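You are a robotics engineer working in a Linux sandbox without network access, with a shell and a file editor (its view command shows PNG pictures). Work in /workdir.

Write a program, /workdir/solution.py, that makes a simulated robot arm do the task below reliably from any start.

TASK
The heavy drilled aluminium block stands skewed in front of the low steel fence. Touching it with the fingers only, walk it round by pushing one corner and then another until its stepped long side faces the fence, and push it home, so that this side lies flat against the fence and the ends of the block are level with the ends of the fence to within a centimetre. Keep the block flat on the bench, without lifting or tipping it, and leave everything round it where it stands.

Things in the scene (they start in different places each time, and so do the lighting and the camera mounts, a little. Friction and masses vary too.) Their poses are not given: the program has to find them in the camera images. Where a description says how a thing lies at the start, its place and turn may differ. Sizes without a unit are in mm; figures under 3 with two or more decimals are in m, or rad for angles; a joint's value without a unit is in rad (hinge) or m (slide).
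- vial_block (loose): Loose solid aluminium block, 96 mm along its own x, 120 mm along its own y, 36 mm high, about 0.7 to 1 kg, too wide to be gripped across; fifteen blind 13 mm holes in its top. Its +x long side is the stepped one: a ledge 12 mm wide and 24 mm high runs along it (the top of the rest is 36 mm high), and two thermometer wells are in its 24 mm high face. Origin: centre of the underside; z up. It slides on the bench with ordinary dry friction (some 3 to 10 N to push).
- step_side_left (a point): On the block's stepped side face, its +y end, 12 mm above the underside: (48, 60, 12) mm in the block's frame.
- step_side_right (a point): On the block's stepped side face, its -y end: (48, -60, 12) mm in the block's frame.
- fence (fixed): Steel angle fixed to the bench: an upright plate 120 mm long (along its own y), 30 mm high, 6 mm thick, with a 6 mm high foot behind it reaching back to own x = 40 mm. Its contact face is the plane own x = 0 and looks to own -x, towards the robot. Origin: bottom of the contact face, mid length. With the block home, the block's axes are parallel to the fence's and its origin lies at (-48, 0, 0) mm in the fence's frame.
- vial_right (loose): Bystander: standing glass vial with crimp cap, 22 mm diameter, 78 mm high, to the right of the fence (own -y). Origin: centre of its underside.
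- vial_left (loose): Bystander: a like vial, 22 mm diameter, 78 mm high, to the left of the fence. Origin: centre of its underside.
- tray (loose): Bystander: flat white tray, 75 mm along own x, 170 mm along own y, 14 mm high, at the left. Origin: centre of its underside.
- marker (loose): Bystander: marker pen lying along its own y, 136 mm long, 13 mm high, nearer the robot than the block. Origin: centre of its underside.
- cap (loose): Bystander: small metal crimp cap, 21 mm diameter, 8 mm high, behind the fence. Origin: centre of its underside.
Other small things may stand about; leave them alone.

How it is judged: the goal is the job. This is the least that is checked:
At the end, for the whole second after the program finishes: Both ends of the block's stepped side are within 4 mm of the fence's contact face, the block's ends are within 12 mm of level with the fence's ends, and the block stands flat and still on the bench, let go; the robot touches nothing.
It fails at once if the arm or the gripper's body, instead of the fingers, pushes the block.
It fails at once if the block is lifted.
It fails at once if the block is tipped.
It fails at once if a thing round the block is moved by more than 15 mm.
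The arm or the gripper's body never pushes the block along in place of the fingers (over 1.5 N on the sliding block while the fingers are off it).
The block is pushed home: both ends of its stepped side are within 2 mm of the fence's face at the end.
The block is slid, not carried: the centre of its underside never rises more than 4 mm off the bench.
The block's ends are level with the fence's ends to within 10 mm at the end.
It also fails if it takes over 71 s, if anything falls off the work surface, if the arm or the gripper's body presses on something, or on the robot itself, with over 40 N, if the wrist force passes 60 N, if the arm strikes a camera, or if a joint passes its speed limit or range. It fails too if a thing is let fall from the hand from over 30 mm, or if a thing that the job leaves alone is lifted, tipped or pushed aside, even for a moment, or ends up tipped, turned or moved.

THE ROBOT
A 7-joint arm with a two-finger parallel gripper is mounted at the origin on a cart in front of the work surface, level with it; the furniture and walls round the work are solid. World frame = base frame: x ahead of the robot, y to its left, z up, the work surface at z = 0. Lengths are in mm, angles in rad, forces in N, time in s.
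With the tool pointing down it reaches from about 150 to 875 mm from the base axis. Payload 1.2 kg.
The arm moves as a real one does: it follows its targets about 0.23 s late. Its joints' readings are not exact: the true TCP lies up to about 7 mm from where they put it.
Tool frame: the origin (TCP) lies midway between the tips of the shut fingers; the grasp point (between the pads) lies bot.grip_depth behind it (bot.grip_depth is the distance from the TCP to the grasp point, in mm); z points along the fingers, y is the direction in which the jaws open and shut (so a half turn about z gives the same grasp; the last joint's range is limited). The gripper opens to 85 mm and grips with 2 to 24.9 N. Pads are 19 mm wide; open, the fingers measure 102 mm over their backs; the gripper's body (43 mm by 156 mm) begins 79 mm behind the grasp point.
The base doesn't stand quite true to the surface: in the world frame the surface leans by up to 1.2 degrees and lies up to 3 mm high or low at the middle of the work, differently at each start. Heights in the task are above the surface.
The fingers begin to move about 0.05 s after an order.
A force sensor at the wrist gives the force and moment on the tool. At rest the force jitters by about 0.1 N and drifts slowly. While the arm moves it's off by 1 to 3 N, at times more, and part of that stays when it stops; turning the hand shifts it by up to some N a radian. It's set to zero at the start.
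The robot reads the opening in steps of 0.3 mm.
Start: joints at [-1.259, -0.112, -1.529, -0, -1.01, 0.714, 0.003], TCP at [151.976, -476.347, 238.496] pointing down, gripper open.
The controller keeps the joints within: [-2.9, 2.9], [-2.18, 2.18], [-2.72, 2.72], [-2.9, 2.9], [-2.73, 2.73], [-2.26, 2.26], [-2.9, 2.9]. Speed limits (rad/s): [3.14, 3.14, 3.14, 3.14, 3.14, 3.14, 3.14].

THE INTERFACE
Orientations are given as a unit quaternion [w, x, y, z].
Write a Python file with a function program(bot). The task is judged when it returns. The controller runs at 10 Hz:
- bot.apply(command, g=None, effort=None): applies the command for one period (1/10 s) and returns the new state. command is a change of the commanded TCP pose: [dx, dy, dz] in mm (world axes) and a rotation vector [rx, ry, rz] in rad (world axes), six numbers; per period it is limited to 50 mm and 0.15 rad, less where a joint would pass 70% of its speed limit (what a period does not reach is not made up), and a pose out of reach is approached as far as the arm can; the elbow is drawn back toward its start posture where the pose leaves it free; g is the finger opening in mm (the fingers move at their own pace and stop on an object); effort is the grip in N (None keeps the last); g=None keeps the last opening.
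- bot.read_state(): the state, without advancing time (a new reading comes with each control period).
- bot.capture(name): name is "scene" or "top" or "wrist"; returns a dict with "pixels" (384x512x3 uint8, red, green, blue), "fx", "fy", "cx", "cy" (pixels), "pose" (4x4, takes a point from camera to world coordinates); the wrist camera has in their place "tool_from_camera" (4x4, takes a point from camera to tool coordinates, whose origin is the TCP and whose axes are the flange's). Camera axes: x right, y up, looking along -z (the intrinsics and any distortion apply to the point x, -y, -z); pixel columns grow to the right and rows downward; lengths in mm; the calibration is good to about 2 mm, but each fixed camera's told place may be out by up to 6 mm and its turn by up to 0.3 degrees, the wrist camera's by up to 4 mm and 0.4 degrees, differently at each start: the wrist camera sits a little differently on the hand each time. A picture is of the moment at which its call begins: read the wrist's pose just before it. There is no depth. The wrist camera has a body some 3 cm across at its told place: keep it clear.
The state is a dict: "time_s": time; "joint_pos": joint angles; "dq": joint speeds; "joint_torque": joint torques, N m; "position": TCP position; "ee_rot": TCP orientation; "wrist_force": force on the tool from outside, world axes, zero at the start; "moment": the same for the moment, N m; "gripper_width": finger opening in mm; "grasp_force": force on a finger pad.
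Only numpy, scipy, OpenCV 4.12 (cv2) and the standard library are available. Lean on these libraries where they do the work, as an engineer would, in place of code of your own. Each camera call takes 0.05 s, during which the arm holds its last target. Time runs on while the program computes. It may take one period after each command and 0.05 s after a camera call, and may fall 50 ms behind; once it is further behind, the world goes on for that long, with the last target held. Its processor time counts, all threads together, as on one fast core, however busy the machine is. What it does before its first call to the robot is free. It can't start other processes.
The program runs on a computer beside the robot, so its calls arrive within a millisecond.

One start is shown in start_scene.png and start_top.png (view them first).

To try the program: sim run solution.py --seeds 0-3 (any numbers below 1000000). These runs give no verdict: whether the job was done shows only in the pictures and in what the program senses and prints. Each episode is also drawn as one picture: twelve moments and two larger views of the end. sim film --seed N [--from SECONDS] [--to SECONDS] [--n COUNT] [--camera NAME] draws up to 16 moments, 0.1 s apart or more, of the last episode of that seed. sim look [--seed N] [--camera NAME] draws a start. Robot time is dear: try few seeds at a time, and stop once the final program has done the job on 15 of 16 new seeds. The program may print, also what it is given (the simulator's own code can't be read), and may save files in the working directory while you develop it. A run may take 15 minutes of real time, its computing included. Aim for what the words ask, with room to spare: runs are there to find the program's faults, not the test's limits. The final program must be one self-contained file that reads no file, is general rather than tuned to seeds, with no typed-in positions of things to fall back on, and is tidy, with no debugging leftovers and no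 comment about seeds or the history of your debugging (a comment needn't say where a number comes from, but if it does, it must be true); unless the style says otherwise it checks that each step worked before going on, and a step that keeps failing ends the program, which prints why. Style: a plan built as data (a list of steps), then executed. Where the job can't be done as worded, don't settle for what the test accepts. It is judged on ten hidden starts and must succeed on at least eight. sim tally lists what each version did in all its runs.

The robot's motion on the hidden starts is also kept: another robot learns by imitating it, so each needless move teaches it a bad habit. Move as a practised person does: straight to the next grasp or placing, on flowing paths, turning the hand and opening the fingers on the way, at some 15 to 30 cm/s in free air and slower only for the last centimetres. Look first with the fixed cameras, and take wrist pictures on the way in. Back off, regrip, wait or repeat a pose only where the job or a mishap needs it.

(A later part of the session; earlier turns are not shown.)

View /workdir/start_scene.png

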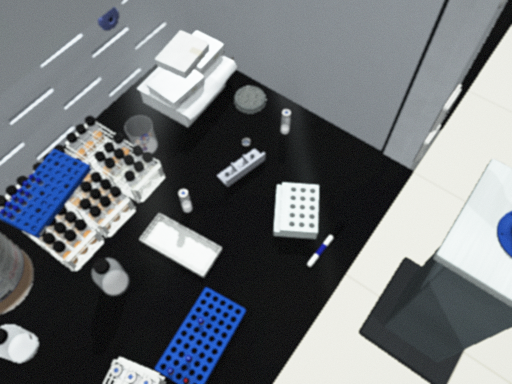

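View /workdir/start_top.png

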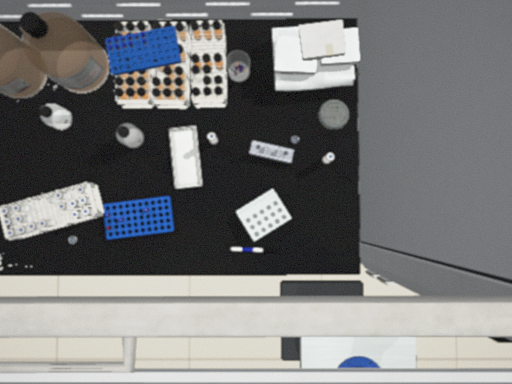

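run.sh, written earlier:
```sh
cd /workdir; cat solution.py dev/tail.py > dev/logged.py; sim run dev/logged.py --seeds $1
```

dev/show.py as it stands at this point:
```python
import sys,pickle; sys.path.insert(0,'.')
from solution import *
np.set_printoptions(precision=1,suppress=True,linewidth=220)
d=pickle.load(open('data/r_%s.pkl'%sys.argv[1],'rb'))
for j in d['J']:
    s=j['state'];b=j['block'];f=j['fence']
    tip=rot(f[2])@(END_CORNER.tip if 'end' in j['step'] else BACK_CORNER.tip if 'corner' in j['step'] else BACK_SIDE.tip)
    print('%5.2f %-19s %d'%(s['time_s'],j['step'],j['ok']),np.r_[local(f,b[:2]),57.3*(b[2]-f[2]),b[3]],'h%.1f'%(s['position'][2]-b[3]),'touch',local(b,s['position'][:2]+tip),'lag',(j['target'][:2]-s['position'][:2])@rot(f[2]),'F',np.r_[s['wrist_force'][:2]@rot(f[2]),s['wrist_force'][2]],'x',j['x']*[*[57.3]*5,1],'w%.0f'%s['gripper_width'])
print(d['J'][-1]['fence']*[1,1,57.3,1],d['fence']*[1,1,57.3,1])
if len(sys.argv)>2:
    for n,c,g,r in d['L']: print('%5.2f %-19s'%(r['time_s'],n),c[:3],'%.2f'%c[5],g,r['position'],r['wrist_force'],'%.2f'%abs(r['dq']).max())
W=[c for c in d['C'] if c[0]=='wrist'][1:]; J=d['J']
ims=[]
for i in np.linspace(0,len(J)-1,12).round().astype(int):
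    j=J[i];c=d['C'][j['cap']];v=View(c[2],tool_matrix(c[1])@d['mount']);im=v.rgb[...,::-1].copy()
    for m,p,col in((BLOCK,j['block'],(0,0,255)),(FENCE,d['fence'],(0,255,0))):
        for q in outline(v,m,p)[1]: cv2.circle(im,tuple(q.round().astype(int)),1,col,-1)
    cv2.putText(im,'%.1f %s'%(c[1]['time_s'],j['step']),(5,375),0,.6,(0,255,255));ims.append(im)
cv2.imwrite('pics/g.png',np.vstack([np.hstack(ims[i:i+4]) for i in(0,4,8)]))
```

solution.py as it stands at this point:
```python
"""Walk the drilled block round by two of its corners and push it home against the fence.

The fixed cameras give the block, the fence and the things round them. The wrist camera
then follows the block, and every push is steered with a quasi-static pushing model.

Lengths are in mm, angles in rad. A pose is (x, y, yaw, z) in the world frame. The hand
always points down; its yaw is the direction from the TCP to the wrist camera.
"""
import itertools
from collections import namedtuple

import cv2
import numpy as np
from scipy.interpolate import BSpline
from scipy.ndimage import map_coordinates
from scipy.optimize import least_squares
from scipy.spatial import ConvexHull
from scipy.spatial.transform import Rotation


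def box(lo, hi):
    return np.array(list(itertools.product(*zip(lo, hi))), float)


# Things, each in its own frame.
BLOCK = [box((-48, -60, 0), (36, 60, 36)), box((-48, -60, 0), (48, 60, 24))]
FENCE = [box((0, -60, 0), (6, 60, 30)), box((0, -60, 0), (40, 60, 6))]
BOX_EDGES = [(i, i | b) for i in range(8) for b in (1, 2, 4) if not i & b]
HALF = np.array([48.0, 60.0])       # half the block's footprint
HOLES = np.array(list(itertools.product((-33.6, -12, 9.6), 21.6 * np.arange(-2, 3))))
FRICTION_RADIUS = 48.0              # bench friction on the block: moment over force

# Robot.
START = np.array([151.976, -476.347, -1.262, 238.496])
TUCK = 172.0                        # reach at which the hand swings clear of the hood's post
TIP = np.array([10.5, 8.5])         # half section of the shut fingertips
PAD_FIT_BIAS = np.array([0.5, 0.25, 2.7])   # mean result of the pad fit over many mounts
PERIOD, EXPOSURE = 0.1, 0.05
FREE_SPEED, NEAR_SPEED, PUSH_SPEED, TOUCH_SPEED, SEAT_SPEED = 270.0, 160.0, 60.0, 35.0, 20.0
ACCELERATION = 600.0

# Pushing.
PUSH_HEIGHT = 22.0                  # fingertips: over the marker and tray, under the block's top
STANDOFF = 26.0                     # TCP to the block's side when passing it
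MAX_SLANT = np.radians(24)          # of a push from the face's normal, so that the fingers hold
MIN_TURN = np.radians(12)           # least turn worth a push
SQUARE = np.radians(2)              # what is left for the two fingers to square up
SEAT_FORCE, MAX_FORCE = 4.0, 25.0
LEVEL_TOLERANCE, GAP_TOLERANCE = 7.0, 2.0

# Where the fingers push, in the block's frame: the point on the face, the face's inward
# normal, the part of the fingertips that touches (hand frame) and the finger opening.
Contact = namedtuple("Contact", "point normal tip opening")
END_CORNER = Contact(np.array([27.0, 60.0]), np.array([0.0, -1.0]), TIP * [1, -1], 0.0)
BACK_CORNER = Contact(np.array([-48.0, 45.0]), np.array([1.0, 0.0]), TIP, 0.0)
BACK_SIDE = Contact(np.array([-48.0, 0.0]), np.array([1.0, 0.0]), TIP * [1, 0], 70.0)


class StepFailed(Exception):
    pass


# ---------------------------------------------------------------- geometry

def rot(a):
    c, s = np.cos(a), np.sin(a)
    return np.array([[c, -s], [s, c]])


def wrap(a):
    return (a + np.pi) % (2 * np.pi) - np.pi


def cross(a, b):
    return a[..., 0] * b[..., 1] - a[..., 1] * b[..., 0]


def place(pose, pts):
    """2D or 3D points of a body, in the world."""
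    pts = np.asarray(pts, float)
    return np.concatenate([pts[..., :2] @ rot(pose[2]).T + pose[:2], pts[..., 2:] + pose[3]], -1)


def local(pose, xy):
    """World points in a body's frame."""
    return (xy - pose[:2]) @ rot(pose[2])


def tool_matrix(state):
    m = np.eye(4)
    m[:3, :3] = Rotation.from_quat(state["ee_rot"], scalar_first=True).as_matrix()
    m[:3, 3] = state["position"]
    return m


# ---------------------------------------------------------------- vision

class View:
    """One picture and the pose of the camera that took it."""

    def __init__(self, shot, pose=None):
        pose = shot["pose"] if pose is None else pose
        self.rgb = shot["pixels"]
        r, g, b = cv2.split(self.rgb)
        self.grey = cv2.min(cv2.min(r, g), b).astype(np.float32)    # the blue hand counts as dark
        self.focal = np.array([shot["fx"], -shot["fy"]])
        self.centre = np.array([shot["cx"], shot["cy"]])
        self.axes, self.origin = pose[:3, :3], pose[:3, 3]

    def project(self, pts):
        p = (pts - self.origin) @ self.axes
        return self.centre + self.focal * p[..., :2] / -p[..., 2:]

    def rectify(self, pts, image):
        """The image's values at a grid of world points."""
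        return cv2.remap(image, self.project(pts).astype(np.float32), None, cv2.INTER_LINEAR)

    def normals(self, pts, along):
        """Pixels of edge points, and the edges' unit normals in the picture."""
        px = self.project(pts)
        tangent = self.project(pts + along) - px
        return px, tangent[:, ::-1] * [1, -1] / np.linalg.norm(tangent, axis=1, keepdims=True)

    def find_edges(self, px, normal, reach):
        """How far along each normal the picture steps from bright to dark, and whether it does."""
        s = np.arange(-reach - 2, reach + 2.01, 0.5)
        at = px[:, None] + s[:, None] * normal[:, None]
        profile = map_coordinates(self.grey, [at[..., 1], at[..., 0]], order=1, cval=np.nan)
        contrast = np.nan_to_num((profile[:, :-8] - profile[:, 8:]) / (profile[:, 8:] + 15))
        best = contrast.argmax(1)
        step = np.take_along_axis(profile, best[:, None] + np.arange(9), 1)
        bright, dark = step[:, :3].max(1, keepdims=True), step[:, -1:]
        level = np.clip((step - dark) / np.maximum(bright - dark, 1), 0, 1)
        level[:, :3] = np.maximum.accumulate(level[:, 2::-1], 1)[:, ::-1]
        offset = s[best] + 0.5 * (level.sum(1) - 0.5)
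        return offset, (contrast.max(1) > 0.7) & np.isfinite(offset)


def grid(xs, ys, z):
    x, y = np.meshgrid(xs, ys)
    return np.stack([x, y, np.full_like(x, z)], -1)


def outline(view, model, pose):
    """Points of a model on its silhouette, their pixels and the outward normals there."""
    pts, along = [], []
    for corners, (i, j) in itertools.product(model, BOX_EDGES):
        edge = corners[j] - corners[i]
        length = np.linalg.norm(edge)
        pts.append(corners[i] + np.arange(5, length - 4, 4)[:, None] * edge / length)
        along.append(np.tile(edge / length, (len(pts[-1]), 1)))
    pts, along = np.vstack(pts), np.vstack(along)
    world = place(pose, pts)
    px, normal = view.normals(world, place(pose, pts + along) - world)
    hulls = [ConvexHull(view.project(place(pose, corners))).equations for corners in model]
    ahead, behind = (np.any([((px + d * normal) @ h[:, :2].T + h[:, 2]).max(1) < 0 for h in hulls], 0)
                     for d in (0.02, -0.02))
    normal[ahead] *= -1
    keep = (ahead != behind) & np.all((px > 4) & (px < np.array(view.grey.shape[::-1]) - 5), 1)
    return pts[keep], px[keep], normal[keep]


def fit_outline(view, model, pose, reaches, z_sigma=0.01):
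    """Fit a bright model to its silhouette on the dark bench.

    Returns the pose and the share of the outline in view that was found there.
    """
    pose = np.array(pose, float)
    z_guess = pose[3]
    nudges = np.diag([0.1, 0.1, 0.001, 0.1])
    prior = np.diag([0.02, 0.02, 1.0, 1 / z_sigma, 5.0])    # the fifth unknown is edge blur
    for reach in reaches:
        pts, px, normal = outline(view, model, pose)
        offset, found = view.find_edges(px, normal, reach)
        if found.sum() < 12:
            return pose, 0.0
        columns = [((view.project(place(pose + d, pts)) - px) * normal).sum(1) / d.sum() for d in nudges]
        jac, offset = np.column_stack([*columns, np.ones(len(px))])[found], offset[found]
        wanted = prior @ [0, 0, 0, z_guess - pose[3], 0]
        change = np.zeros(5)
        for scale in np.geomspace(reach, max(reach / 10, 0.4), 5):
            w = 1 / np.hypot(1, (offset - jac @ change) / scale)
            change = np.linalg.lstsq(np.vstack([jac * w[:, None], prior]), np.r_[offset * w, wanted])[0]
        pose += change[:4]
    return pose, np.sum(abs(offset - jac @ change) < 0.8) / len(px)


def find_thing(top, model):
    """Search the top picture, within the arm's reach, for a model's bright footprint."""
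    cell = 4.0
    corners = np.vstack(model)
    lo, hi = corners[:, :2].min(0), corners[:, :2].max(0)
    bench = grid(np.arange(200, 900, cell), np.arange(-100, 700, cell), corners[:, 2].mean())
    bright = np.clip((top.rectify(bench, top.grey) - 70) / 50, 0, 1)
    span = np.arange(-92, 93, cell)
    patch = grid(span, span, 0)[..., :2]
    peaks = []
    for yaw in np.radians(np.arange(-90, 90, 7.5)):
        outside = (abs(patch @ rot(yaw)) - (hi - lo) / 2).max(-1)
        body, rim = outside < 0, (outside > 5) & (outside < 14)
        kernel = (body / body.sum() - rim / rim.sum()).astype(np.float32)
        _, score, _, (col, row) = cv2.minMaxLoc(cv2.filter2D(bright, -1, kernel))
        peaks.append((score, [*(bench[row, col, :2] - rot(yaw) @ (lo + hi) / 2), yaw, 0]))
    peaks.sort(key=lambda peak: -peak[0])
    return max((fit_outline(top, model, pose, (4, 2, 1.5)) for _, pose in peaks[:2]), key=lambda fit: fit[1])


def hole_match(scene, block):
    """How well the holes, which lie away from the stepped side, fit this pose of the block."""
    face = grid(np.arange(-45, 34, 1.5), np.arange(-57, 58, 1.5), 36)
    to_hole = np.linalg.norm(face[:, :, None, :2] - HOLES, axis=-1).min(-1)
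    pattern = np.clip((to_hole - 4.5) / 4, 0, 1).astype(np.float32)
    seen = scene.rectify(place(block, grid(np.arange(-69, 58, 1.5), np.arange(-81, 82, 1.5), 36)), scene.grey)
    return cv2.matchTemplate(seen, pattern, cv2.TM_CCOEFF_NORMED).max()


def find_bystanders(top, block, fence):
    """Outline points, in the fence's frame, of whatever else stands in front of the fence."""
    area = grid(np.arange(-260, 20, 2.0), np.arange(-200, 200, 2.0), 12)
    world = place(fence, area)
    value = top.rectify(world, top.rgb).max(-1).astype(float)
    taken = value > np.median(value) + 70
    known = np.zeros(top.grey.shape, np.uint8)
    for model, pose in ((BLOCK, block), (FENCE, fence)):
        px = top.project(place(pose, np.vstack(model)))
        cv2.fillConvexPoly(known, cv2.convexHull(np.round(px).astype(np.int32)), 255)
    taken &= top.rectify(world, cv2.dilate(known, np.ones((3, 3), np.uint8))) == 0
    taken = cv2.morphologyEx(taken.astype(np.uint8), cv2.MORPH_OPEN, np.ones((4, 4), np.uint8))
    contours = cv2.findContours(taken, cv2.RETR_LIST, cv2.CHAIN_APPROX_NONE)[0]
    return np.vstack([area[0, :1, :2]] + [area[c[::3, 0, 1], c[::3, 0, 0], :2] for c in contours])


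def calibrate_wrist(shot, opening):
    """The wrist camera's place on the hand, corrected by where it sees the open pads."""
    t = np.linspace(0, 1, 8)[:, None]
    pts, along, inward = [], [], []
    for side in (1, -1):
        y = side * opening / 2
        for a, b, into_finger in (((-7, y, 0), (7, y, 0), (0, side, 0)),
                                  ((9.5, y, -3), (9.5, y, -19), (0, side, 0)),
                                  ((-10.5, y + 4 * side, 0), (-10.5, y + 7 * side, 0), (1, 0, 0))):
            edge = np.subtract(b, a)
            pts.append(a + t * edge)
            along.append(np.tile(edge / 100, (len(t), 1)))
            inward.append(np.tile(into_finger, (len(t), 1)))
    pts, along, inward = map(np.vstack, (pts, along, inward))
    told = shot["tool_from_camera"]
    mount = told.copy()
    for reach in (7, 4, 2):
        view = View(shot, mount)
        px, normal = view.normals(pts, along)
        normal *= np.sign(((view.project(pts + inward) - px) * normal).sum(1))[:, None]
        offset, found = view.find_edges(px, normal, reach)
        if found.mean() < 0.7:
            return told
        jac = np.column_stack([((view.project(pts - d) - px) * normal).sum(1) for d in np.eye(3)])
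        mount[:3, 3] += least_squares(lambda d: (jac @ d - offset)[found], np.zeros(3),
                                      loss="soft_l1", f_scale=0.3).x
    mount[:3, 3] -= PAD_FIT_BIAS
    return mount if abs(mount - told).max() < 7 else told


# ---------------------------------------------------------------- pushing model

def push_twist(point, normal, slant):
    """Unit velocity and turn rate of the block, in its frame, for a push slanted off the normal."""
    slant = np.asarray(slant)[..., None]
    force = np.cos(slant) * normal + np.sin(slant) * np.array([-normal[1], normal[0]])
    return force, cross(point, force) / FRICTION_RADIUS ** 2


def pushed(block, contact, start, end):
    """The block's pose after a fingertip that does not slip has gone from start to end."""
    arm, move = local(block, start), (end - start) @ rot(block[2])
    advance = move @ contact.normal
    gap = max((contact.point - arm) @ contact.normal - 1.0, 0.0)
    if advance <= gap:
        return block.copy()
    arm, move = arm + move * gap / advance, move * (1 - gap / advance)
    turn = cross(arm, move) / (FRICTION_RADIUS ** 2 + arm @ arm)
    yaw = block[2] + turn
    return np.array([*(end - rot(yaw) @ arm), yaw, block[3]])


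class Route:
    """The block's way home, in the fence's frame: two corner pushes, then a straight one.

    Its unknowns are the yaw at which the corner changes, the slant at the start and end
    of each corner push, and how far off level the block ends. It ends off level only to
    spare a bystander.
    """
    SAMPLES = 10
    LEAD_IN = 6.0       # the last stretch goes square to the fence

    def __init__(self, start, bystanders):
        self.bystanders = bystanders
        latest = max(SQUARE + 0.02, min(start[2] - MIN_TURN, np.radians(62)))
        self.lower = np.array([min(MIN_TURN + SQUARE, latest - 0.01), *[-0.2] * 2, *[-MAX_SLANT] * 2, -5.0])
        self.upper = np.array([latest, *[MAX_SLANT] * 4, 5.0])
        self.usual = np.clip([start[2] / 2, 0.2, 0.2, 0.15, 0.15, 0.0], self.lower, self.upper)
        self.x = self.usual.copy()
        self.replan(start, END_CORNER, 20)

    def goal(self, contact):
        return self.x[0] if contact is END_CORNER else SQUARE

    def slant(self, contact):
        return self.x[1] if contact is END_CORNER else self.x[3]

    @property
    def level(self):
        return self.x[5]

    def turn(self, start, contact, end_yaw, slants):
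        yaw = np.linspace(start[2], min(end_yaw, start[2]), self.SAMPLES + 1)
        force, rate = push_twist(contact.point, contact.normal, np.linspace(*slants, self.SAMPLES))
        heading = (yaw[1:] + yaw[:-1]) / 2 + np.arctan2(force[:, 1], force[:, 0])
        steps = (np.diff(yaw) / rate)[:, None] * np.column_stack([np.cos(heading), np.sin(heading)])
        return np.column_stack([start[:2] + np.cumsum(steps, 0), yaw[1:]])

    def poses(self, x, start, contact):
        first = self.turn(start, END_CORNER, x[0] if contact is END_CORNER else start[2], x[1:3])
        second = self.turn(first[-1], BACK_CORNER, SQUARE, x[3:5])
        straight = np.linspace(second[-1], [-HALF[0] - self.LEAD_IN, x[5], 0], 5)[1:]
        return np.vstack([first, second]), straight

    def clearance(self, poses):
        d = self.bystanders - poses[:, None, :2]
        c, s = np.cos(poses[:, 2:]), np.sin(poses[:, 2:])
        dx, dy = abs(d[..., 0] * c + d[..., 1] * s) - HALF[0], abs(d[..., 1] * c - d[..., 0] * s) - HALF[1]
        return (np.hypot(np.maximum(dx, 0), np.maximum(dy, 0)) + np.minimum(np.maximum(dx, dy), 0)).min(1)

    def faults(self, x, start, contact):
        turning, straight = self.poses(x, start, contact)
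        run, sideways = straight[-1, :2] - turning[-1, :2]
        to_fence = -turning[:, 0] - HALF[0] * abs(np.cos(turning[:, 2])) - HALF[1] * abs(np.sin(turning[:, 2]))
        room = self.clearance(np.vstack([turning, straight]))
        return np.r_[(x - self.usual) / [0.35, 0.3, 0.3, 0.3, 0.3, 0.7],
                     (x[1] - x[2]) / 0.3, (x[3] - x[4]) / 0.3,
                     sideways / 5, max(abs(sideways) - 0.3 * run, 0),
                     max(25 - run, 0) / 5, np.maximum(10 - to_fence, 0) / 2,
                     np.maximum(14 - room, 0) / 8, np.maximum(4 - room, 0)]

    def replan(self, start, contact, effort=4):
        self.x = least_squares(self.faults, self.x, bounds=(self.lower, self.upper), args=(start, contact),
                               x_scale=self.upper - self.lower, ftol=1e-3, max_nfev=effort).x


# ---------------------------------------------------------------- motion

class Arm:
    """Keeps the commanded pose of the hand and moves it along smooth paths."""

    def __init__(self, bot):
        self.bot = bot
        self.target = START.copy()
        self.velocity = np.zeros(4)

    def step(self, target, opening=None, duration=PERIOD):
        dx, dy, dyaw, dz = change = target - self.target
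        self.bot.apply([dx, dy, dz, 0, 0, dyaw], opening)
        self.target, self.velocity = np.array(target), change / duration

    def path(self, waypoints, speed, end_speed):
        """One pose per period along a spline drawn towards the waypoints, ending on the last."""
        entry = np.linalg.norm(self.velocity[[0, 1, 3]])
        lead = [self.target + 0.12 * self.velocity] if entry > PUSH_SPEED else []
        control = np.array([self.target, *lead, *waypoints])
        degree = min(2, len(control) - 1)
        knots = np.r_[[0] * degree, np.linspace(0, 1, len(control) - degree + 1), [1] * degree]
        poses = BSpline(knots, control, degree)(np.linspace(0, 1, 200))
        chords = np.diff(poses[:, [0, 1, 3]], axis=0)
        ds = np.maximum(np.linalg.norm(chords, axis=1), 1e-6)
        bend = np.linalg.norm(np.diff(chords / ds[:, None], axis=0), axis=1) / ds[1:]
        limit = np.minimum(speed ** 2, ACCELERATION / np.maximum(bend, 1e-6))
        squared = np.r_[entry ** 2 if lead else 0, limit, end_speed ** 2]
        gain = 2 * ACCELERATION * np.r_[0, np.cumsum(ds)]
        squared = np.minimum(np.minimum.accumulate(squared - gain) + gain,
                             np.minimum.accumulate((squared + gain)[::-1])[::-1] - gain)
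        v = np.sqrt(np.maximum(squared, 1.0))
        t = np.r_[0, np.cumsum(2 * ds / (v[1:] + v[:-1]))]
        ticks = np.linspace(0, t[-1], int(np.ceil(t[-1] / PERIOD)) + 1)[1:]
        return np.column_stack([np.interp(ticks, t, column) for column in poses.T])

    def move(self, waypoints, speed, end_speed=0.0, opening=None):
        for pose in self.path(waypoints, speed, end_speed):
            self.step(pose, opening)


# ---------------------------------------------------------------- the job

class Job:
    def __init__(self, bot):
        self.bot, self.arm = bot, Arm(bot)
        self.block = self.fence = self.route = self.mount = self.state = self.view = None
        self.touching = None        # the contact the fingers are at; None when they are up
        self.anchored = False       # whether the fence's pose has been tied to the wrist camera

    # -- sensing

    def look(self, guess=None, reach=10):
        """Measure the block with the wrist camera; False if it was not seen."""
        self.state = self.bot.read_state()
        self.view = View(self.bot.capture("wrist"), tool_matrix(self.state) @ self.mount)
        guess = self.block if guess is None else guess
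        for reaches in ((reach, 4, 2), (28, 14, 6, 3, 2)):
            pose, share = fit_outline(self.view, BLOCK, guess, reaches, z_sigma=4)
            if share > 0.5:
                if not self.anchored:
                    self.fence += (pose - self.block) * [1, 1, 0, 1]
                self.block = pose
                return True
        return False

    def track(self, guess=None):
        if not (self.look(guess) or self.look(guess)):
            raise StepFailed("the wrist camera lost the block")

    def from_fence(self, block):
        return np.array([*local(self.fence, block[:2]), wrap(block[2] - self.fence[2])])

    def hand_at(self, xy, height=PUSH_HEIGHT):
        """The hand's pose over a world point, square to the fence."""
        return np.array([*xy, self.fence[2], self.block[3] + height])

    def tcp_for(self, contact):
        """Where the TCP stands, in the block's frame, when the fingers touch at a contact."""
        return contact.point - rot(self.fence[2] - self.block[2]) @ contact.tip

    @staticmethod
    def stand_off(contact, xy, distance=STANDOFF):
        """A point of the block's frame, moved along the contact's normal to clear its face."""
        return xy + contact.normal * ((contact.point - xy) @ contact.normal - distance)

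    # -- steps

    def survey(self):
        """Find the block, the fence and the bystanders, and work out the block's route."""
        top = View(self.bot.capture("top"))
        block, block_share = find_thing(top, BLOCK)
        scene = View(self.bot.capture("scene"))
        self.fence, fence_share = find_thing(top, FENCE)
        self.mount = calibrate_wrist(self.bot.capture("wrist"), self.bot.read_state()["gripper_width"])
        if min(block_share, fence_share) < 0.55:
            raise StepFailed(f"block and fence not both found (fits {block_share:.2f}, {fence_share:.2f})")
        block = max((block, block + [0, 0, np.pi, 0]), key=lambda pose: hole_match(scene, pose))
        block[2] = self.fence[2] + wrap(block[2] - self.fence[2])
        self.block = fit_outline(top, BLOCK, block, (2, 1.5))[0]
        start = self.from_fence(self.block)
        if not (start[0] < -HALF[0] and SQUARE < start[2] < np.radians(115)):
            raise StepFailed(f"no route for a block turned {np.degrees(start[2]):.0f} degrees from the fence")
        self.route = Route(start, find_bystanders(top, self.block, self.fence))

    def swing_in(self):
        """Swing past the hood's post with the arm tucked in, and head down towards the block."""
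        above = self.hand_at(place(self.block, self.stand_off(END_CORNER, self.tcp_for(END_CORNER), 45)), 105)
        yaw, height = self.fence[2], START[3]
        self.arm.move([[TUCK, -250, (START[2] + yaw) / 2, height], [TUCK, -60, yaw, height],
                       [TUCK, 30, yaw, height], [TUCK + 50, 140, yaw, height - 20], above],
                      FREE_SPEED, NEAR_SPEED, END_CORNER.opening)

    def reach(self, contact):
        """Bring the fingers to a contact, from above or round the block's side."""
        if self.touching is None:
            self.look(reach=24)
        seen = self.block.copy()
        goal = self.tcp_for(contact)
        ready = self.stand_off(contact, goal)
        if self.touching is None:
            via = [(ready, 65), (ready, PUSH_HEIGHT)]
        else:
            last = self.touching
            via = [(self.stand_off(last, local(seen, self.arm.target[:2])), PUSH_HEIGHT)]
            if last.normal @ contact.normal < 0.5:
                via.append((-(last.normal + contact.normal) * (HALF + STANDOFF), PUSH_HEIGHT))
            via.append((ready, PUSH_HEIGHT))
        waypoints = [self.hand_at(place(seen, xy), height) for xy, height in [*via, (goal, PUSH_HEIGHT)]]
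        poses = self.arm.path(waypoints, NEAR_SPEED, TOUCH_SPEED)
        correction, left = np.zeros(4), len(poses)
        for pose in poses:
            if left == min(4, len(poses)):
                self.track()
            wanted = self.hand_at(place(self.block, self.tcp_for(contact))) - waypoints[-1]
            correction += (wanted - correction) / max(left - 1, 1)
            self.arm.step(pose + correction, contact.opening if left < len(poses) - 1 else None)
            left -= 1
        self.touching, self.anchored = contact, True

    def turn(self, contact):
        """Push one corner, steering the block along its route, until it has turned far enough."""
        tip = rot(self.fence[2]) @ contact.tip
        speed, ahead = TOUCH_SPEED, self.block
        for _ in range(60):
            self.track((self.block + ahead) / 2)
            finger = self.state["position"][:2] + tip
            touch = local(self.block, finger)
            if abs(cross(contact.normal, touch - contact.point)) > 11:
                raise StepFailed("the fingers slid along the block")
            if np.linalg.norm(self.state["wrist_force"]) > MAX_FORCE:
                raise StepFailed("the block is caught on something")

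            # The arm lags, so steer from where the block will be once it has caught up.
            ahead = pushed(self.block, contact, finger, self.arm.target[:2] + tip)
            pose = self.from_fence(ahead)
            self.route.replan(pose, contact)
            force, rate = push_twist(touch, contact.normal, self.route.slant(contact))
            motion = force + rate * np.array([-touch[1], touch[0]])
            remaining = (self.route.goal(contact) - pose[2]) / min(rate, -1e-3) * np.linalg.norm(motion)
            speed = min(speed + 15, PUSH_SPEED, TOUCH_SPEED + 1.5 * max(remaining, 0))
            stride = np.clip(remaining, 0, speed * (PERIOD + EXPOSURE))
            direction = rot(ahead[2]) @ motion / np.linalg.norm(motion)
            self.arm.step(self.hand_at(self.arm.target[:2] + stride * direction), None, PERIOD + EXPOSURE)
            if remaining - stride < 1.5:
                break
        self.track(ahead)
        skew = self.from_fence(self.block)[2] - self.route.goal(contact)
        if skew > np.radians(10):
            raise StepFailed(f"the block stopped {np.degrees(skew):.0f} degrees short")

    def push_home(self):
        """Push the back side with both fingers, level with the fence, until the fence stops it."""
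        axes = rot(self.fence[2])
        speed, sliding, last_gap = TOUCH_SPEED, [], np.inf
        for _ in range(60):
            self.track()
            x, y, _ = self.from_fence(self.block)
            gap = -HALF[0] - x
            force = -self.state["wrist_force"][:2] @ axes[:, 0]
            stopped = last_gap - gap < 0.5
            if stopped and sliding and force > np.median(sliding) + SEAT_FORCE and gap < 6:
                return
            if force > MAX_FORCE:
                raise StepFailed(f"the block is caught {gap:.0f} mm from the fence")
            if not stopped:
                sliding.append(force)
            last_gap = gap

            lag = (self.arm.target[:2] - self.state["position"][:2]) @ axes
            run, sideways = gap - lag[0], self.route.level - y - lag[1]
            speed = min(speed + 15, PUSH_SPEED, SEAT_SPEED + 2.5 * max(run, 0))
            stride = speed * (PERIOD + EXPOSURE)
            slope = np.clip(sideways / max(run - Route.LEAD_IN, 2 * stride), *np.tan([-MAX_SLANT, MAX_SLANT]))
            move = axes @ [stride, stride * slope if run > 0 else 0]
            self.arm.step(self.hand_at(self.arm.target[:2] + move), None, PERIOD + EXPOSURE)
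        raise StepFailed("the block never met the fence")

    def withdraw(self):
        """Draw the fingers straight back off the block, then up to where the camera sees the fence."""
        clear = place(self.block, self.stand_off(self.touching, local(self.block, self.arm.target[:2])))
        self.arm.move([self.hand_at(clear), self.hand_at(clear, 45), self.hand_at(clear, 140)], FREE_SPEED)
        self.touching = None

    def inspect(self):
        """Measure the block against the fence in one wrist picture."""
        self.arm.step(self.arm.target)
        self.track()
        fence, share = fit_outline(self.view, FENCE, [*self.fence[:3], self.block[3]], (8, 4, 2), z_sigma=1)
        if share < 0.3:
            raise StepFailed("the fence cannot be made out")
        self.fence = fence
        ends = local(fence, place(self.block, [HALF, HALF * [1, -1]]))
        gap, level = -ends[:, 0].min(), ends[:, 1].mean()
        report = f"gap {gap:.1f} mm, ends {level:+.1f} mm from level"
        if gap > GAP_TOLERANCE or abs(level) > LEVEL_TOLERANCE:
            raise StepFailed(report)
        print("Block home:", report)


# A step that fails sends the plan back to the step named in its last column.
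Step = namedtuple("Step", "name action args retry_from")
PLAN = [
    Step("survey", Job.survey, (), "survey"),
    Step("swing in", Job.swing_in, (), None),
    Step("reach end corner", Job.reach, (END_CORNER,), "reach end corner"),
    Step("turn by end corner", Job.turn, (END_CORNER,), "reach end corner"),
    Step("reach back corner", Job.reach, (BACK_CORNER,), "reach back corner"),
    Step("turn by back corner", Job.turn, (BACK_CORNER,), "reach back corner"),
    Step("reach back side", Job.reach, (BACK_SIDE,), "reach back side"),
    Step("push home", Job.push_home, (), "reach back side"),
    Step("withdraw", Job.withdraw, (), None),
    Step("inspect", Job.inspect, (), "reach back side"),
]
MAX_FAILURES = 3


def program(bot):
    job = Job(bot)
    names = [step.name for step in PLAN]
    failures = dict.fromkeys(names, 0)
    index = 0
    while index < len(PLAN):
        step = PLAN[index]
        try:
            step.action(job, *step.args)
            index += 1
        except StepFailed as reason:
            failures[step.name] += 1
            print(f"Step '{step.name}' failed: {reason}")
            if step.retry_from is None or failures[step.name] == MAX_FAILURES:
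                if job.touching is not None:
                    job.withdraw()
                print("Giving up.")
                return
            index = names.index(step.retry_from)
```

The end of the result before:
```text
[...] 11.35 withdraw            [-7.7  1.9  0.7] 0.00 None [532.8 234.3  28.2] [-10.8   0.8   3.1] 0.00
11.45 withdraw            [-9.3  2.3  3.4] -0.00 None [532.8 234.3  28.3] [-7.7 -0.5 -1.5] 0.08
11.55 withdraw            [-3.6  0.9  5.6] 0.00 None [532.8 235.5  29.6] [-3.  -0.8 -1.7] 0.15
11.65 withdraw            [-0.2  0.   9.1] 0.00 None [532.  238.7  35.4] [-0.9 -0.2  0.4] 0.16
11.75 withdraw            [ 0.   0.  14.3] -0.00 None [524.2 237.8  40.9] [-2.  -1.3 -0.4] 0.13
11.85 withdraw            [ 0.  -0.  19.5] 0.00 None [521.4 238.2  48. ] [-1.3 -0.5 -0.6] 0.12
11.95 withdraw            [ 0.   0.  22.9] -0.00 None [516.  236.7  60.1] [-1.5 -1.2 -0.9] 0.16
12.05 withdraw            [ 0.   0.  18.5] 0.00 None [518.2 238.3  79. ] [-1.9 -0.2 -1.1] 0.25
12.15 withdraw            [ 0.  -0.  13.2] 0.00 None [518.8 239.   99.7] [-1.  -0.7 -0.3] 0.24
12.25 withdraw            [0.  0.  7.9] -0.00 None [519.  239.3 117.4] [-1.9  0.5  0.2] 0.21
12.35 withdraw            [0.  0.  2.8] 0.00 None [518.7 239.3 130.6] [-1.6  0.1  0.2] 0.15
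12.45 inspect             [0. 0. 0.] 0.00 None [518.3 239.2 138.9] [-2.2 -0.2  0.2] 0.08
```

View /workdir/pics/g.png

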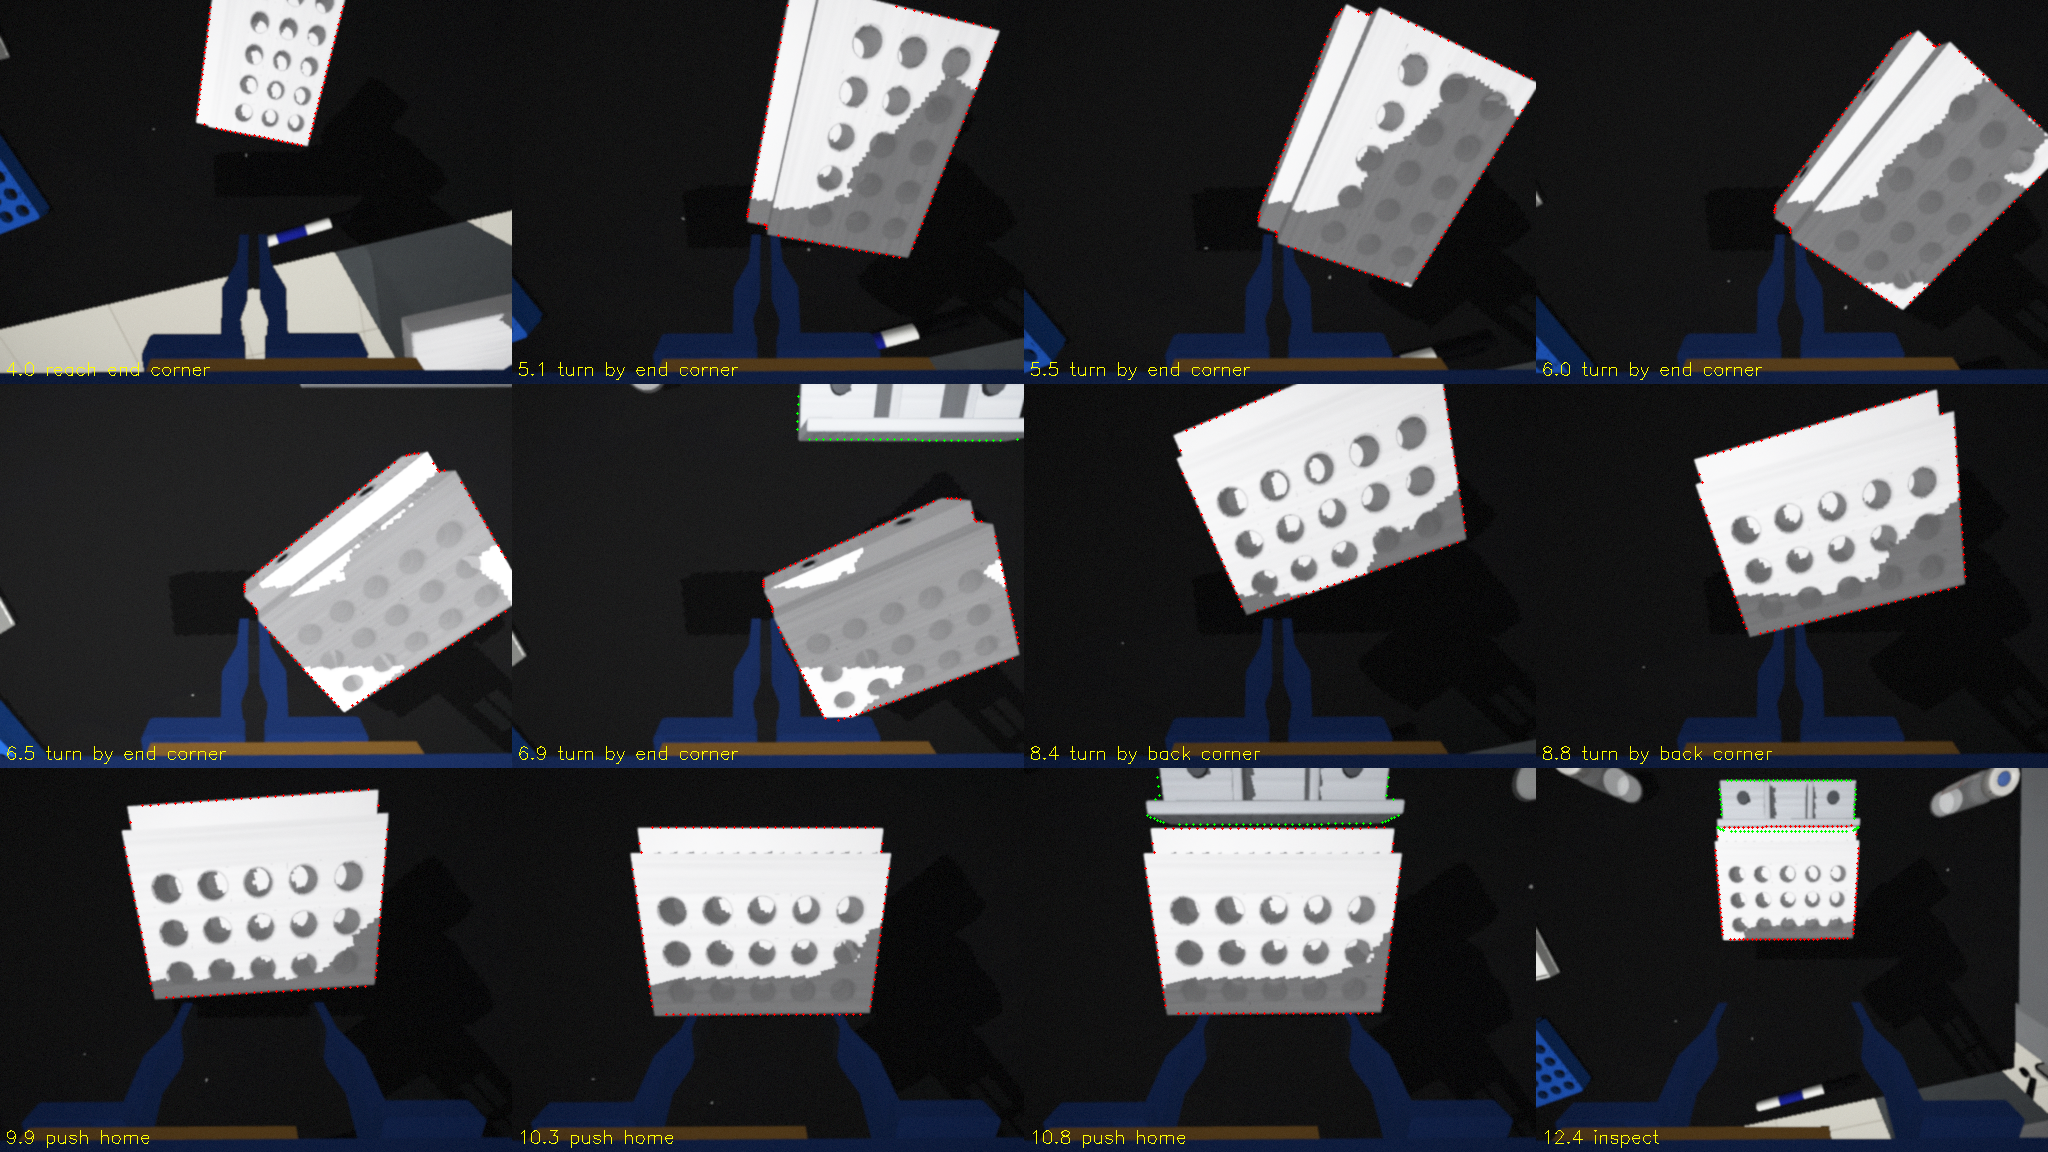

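```bash
cd /workdir; python3 - <<'E'
s=open('solution.py').read()
def rep(a,b):
    global s
    assert s.count(a)==1,a
    s=s.replace(a,b)
rep('''        above = self.hand_at(place(self.block, self.stand_off(END_CORNER, self.tcp_for(END_CORNER), 45)), 105)
        yaw, height = self.fence[2], START[3]
        self.arm.move([[TUCK, -250, (START[2] + yaw) / 2, height], [TUCK, -60, yaw, height],
                       [TUCK, 30, yaw, height], [TUCK + 50, 140, yaw, height - 20], above],
                      FREE_SPEED, NEAR_SPEED, END_CORNER.opening)
''','''        yaw, height = self.fence[2], START[3]
        past_post = np.array([TUCK + 45, 130, yaw, height - 15])
        ready = place(self.block, self.stand_off(END_CORNER, self.tcp_for(END_CORNER)))
        back = past_post[:2] - ready
        above = self.hand_at(ready + 45 * back / np.linalg.norm(back), 110)
        self.arm.move([[TUCK, -250, (START[2] + yaw) / 2, height], [TUCK, -60, yaw, height],
                       [TUCK, 30, yaw, height], past_post, above], FREE_SPEED, NEAR_SPEED, END_CORNER.opening)
''')
rep("via = [(ready, 65), (ready, PUSH_HEIGHT)]","via = [(ready, 65), (ready, PUSH_HEIGHT), ((ready + goal) / 2, PUSH_HEIGHT)]")
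rep('''        clear = place(self.block, self.stand_off(self.touching, local(self.block, self.arm.target[:2])))
        self.arm.move([self.hand_at(clear), self.hand_at(clear, 45), self.hand_at(clear, 140)], FREE_SPEED)
''','''        here = local(self.block, self.arm.target[:2])
        off, clear = (place(self.block, self.stand_off(self.touching, here, d)) for d in (STANDOFF, 42))
        self.arm.move([self.hand_at(off), self.hand_at(clear), self.hand_at(clear, 60), self.hand_at(off, 150)],
                      FREE_SPEED)
''')
rep("np.linspace(0, 1, 200)","np.linspace(0, 1, 500)")
rep("*[-MAX_SLANT] * 2, -5.0]","*[-MAX_SLANT] * 2, -MAX_OFF_LEVEL]")
rep("*[MAX_SLANT] * 4, 5.0]","*[MAX_SLANT] * 4, MAX_OFF_LEVEL]")
rep("LEVEL_TOLERANCE, GAP_TOLERANCE = 7.0, 2.0","MAX_OFF_LEVEL = 8.0                 # allowed only to keep off a bystander\nLEVEL_TOLERANCE, GAP_TOLERANCE = 10.0, 2.0")
open('solution.py','w').write(s)
E
cat > dev/audit.py <<'E'
# summary of logged runs + before/after top pictures
import sys,pickle; sys.path.insert(0,'.')
from solution import *
np.set_printoptions(precision=1,suppress=True,linewidth=220)
ims=[]
for k in sys.argv[1:]:
    d=pickle.load(open('data/r_%s.pkl'%k,'rb')); J=d['J']; f=J[-2]['fence']
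    o=[k,'T%.1f'%J[-1]['state']['time_s'],'start',np.r_[local(f,J[1]['block'][:2]),57.3*(J[1]['block'][2]-f[2])],'miss',sum(not j['ok'] for j in J)]
    for n,c in(('turn by end corner',END_CORNER),('turn by back corner',BACK_CORNER),('push home',BACK_SIDE)):
        T=np.array([local(j['block'],j['state']['position'][:2]+rot(f[2])@c.tip) for j in J if j['step']==n]); t=T[3:,0 if c is END_CORNER else 1]
        b=[j for j in J if j['step']==n][0]['block']
        o+=['|',np.r_[local(f,b[:2]),57.3*(b[2]-f[2])] if c is not END_CORNER else '',t[[0,-1]] if len(t) else '']
    h=[j['state']['position'][2]-j['block'][3] for j in J]
    free=[np.linalg.norm(r['wrist_force']) for n,c,g,r in d['L'] if n.startswith(('swing','reach'))]
    o+=['hmin %.1f'%min(h),'Ffree %.1f'%max(free),'dF',(d['fence']-f)*[1,1,57.3,1]]
    print(*o)
    g=place(f,grid(np.arange(110,-310,-1.5),np.arange(260,-200,-1.5),12).transpose(1,0,2))
    r=[]
    for n,i in(('top',0),('scene',1)):
        a=View(d['C'][i][2]);b=View(d['end'][n]); A=a.rectify(g,a.grey);B=b.rectify(g,b.grey)
        r.append(np.dstack([B,B,A]).astype('u1'))
    c=d['C'][J[-1]['cap']][2]['pixels'][:140,102:409,::-1]
    im=np.vstack(r+[c]); cv2.putText(im,k,(3,15),0,.5,(0,255,255)); ims.append(im)
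w=min(len(ims),6); ims+=[0*im]*(-len(ims)%w)
cv2.imwrite('pics/a.png',np.vstack([np.hstack(ims[i:i+w]) for i in range(0,len(ims),w)]))
E
cat > dev/go.sh <<'E'
cd /workdir; sh dev/run.sh $1 | grep -v drawn | tee /tmp/o.txt; python3 dev/audit.py $(awk '/ log /{print $2}' /tmp/o.txt)
E
sh dev/go.sh 11,16,20,22,28,29
```

View /workdir/pics/a.png

```text
seed 11: ran (14.0 s)
  peaks (forces smoothed over 0.04 s; joint_speed as a share of its limit): {'wrist_N': 11.7, 'joint_speed': 0.48}
  printed:
    Block home: gap 0.4 mm, ends +1.9 mm from level
    log 451821
seed 16: ran (10.25 s)
  peaks (forces smoothed over 0.04 s; joint_speed as a share of its limit): {'wrist_N': 2.05, 'joint_speed': 0.47}
  printed:
    Step 'turn by end corner' failed: the wrist camera lost the block
    Step 'turn by end corner' failed: the wrist camera lost the block
    Step 'reach end corner' failed: the wrist camera lost the block
    Step 'reach end corner' failed: the wrist camera lost the block
    Step 'reach end corner' failed: the wrist camera lost the block
    Giving up.
    log 463067
seed 20: ran (14.35 s)
  peaks (forces smoothed over 0.04 s; joint_speed as a share of its limit): {'wrist_N': 10.07, 'joint_speed': 0.47}
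  printed:
    Block home: gap 0.2 mm, ends -1.0 mm from level
    log 475073
seed 22: ran (14.95 s)
  peaks (forces smoothed over 0.04 s; joint_speed as a share of its limit): {'wrist_N': 12.92, 'joint_speed': 0.47}
  printed:
    Step 'turn by back corner' failed: the fingers slid along the block
    Block home: gap -0.3 mm, ends -0.1 mm from level
    log 498591
seed 28: ran (14.4 s)
  peaks (forces smoothed over 0.04 s; joint_speed as a share of its limit): {'wrist_N': 11.0, 'joint_speed': 0.47}
  printed:
    Block home: gap 1.3 mm, ends -0.2 mm from level
    log 441581
seed 29: ran (14.35 s)
  peaks (forces smoothed over 0.04 s; joint_speed as a share of its limit): {'wrist_N': 11.09, 'joint_speed': 0.48}
  printed:
    Block home: gap 0.1 mm, ends +1.2 mm from level
    log 483548
6 run
451821 T12.6 start [-162.1   29.2   49.1] miss 1 |  [27.4 27.5] | [-139.     1.6   14.3] [47. 47.] | [-133.8    4.8    4.3] [-3.2 -3.3] hmin 19.8 Ffree 1.9 dF [-0.2 -2.2  0.1  3.2]
Traceback (most recent call last):
  File "/workdir/dev/audit.py", line 10, in <module>
    T=np.array([local(j['block'],j['state']['position'][:2]+rot(f[2])@c.tip) for j in J if j['step']==n]); t=T[3:,0 if c is END_CORNER else 1]
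                                                                                                             ~^^^^^^^^^^^^^^^^^^^^^^^^^^^^^^^^
IndexError: too many indices for array: array is 1-dimensional, but 2 were indexed
```

```text
The path /workdir/pics/a.png does not exist. Please provide a valid path.
```

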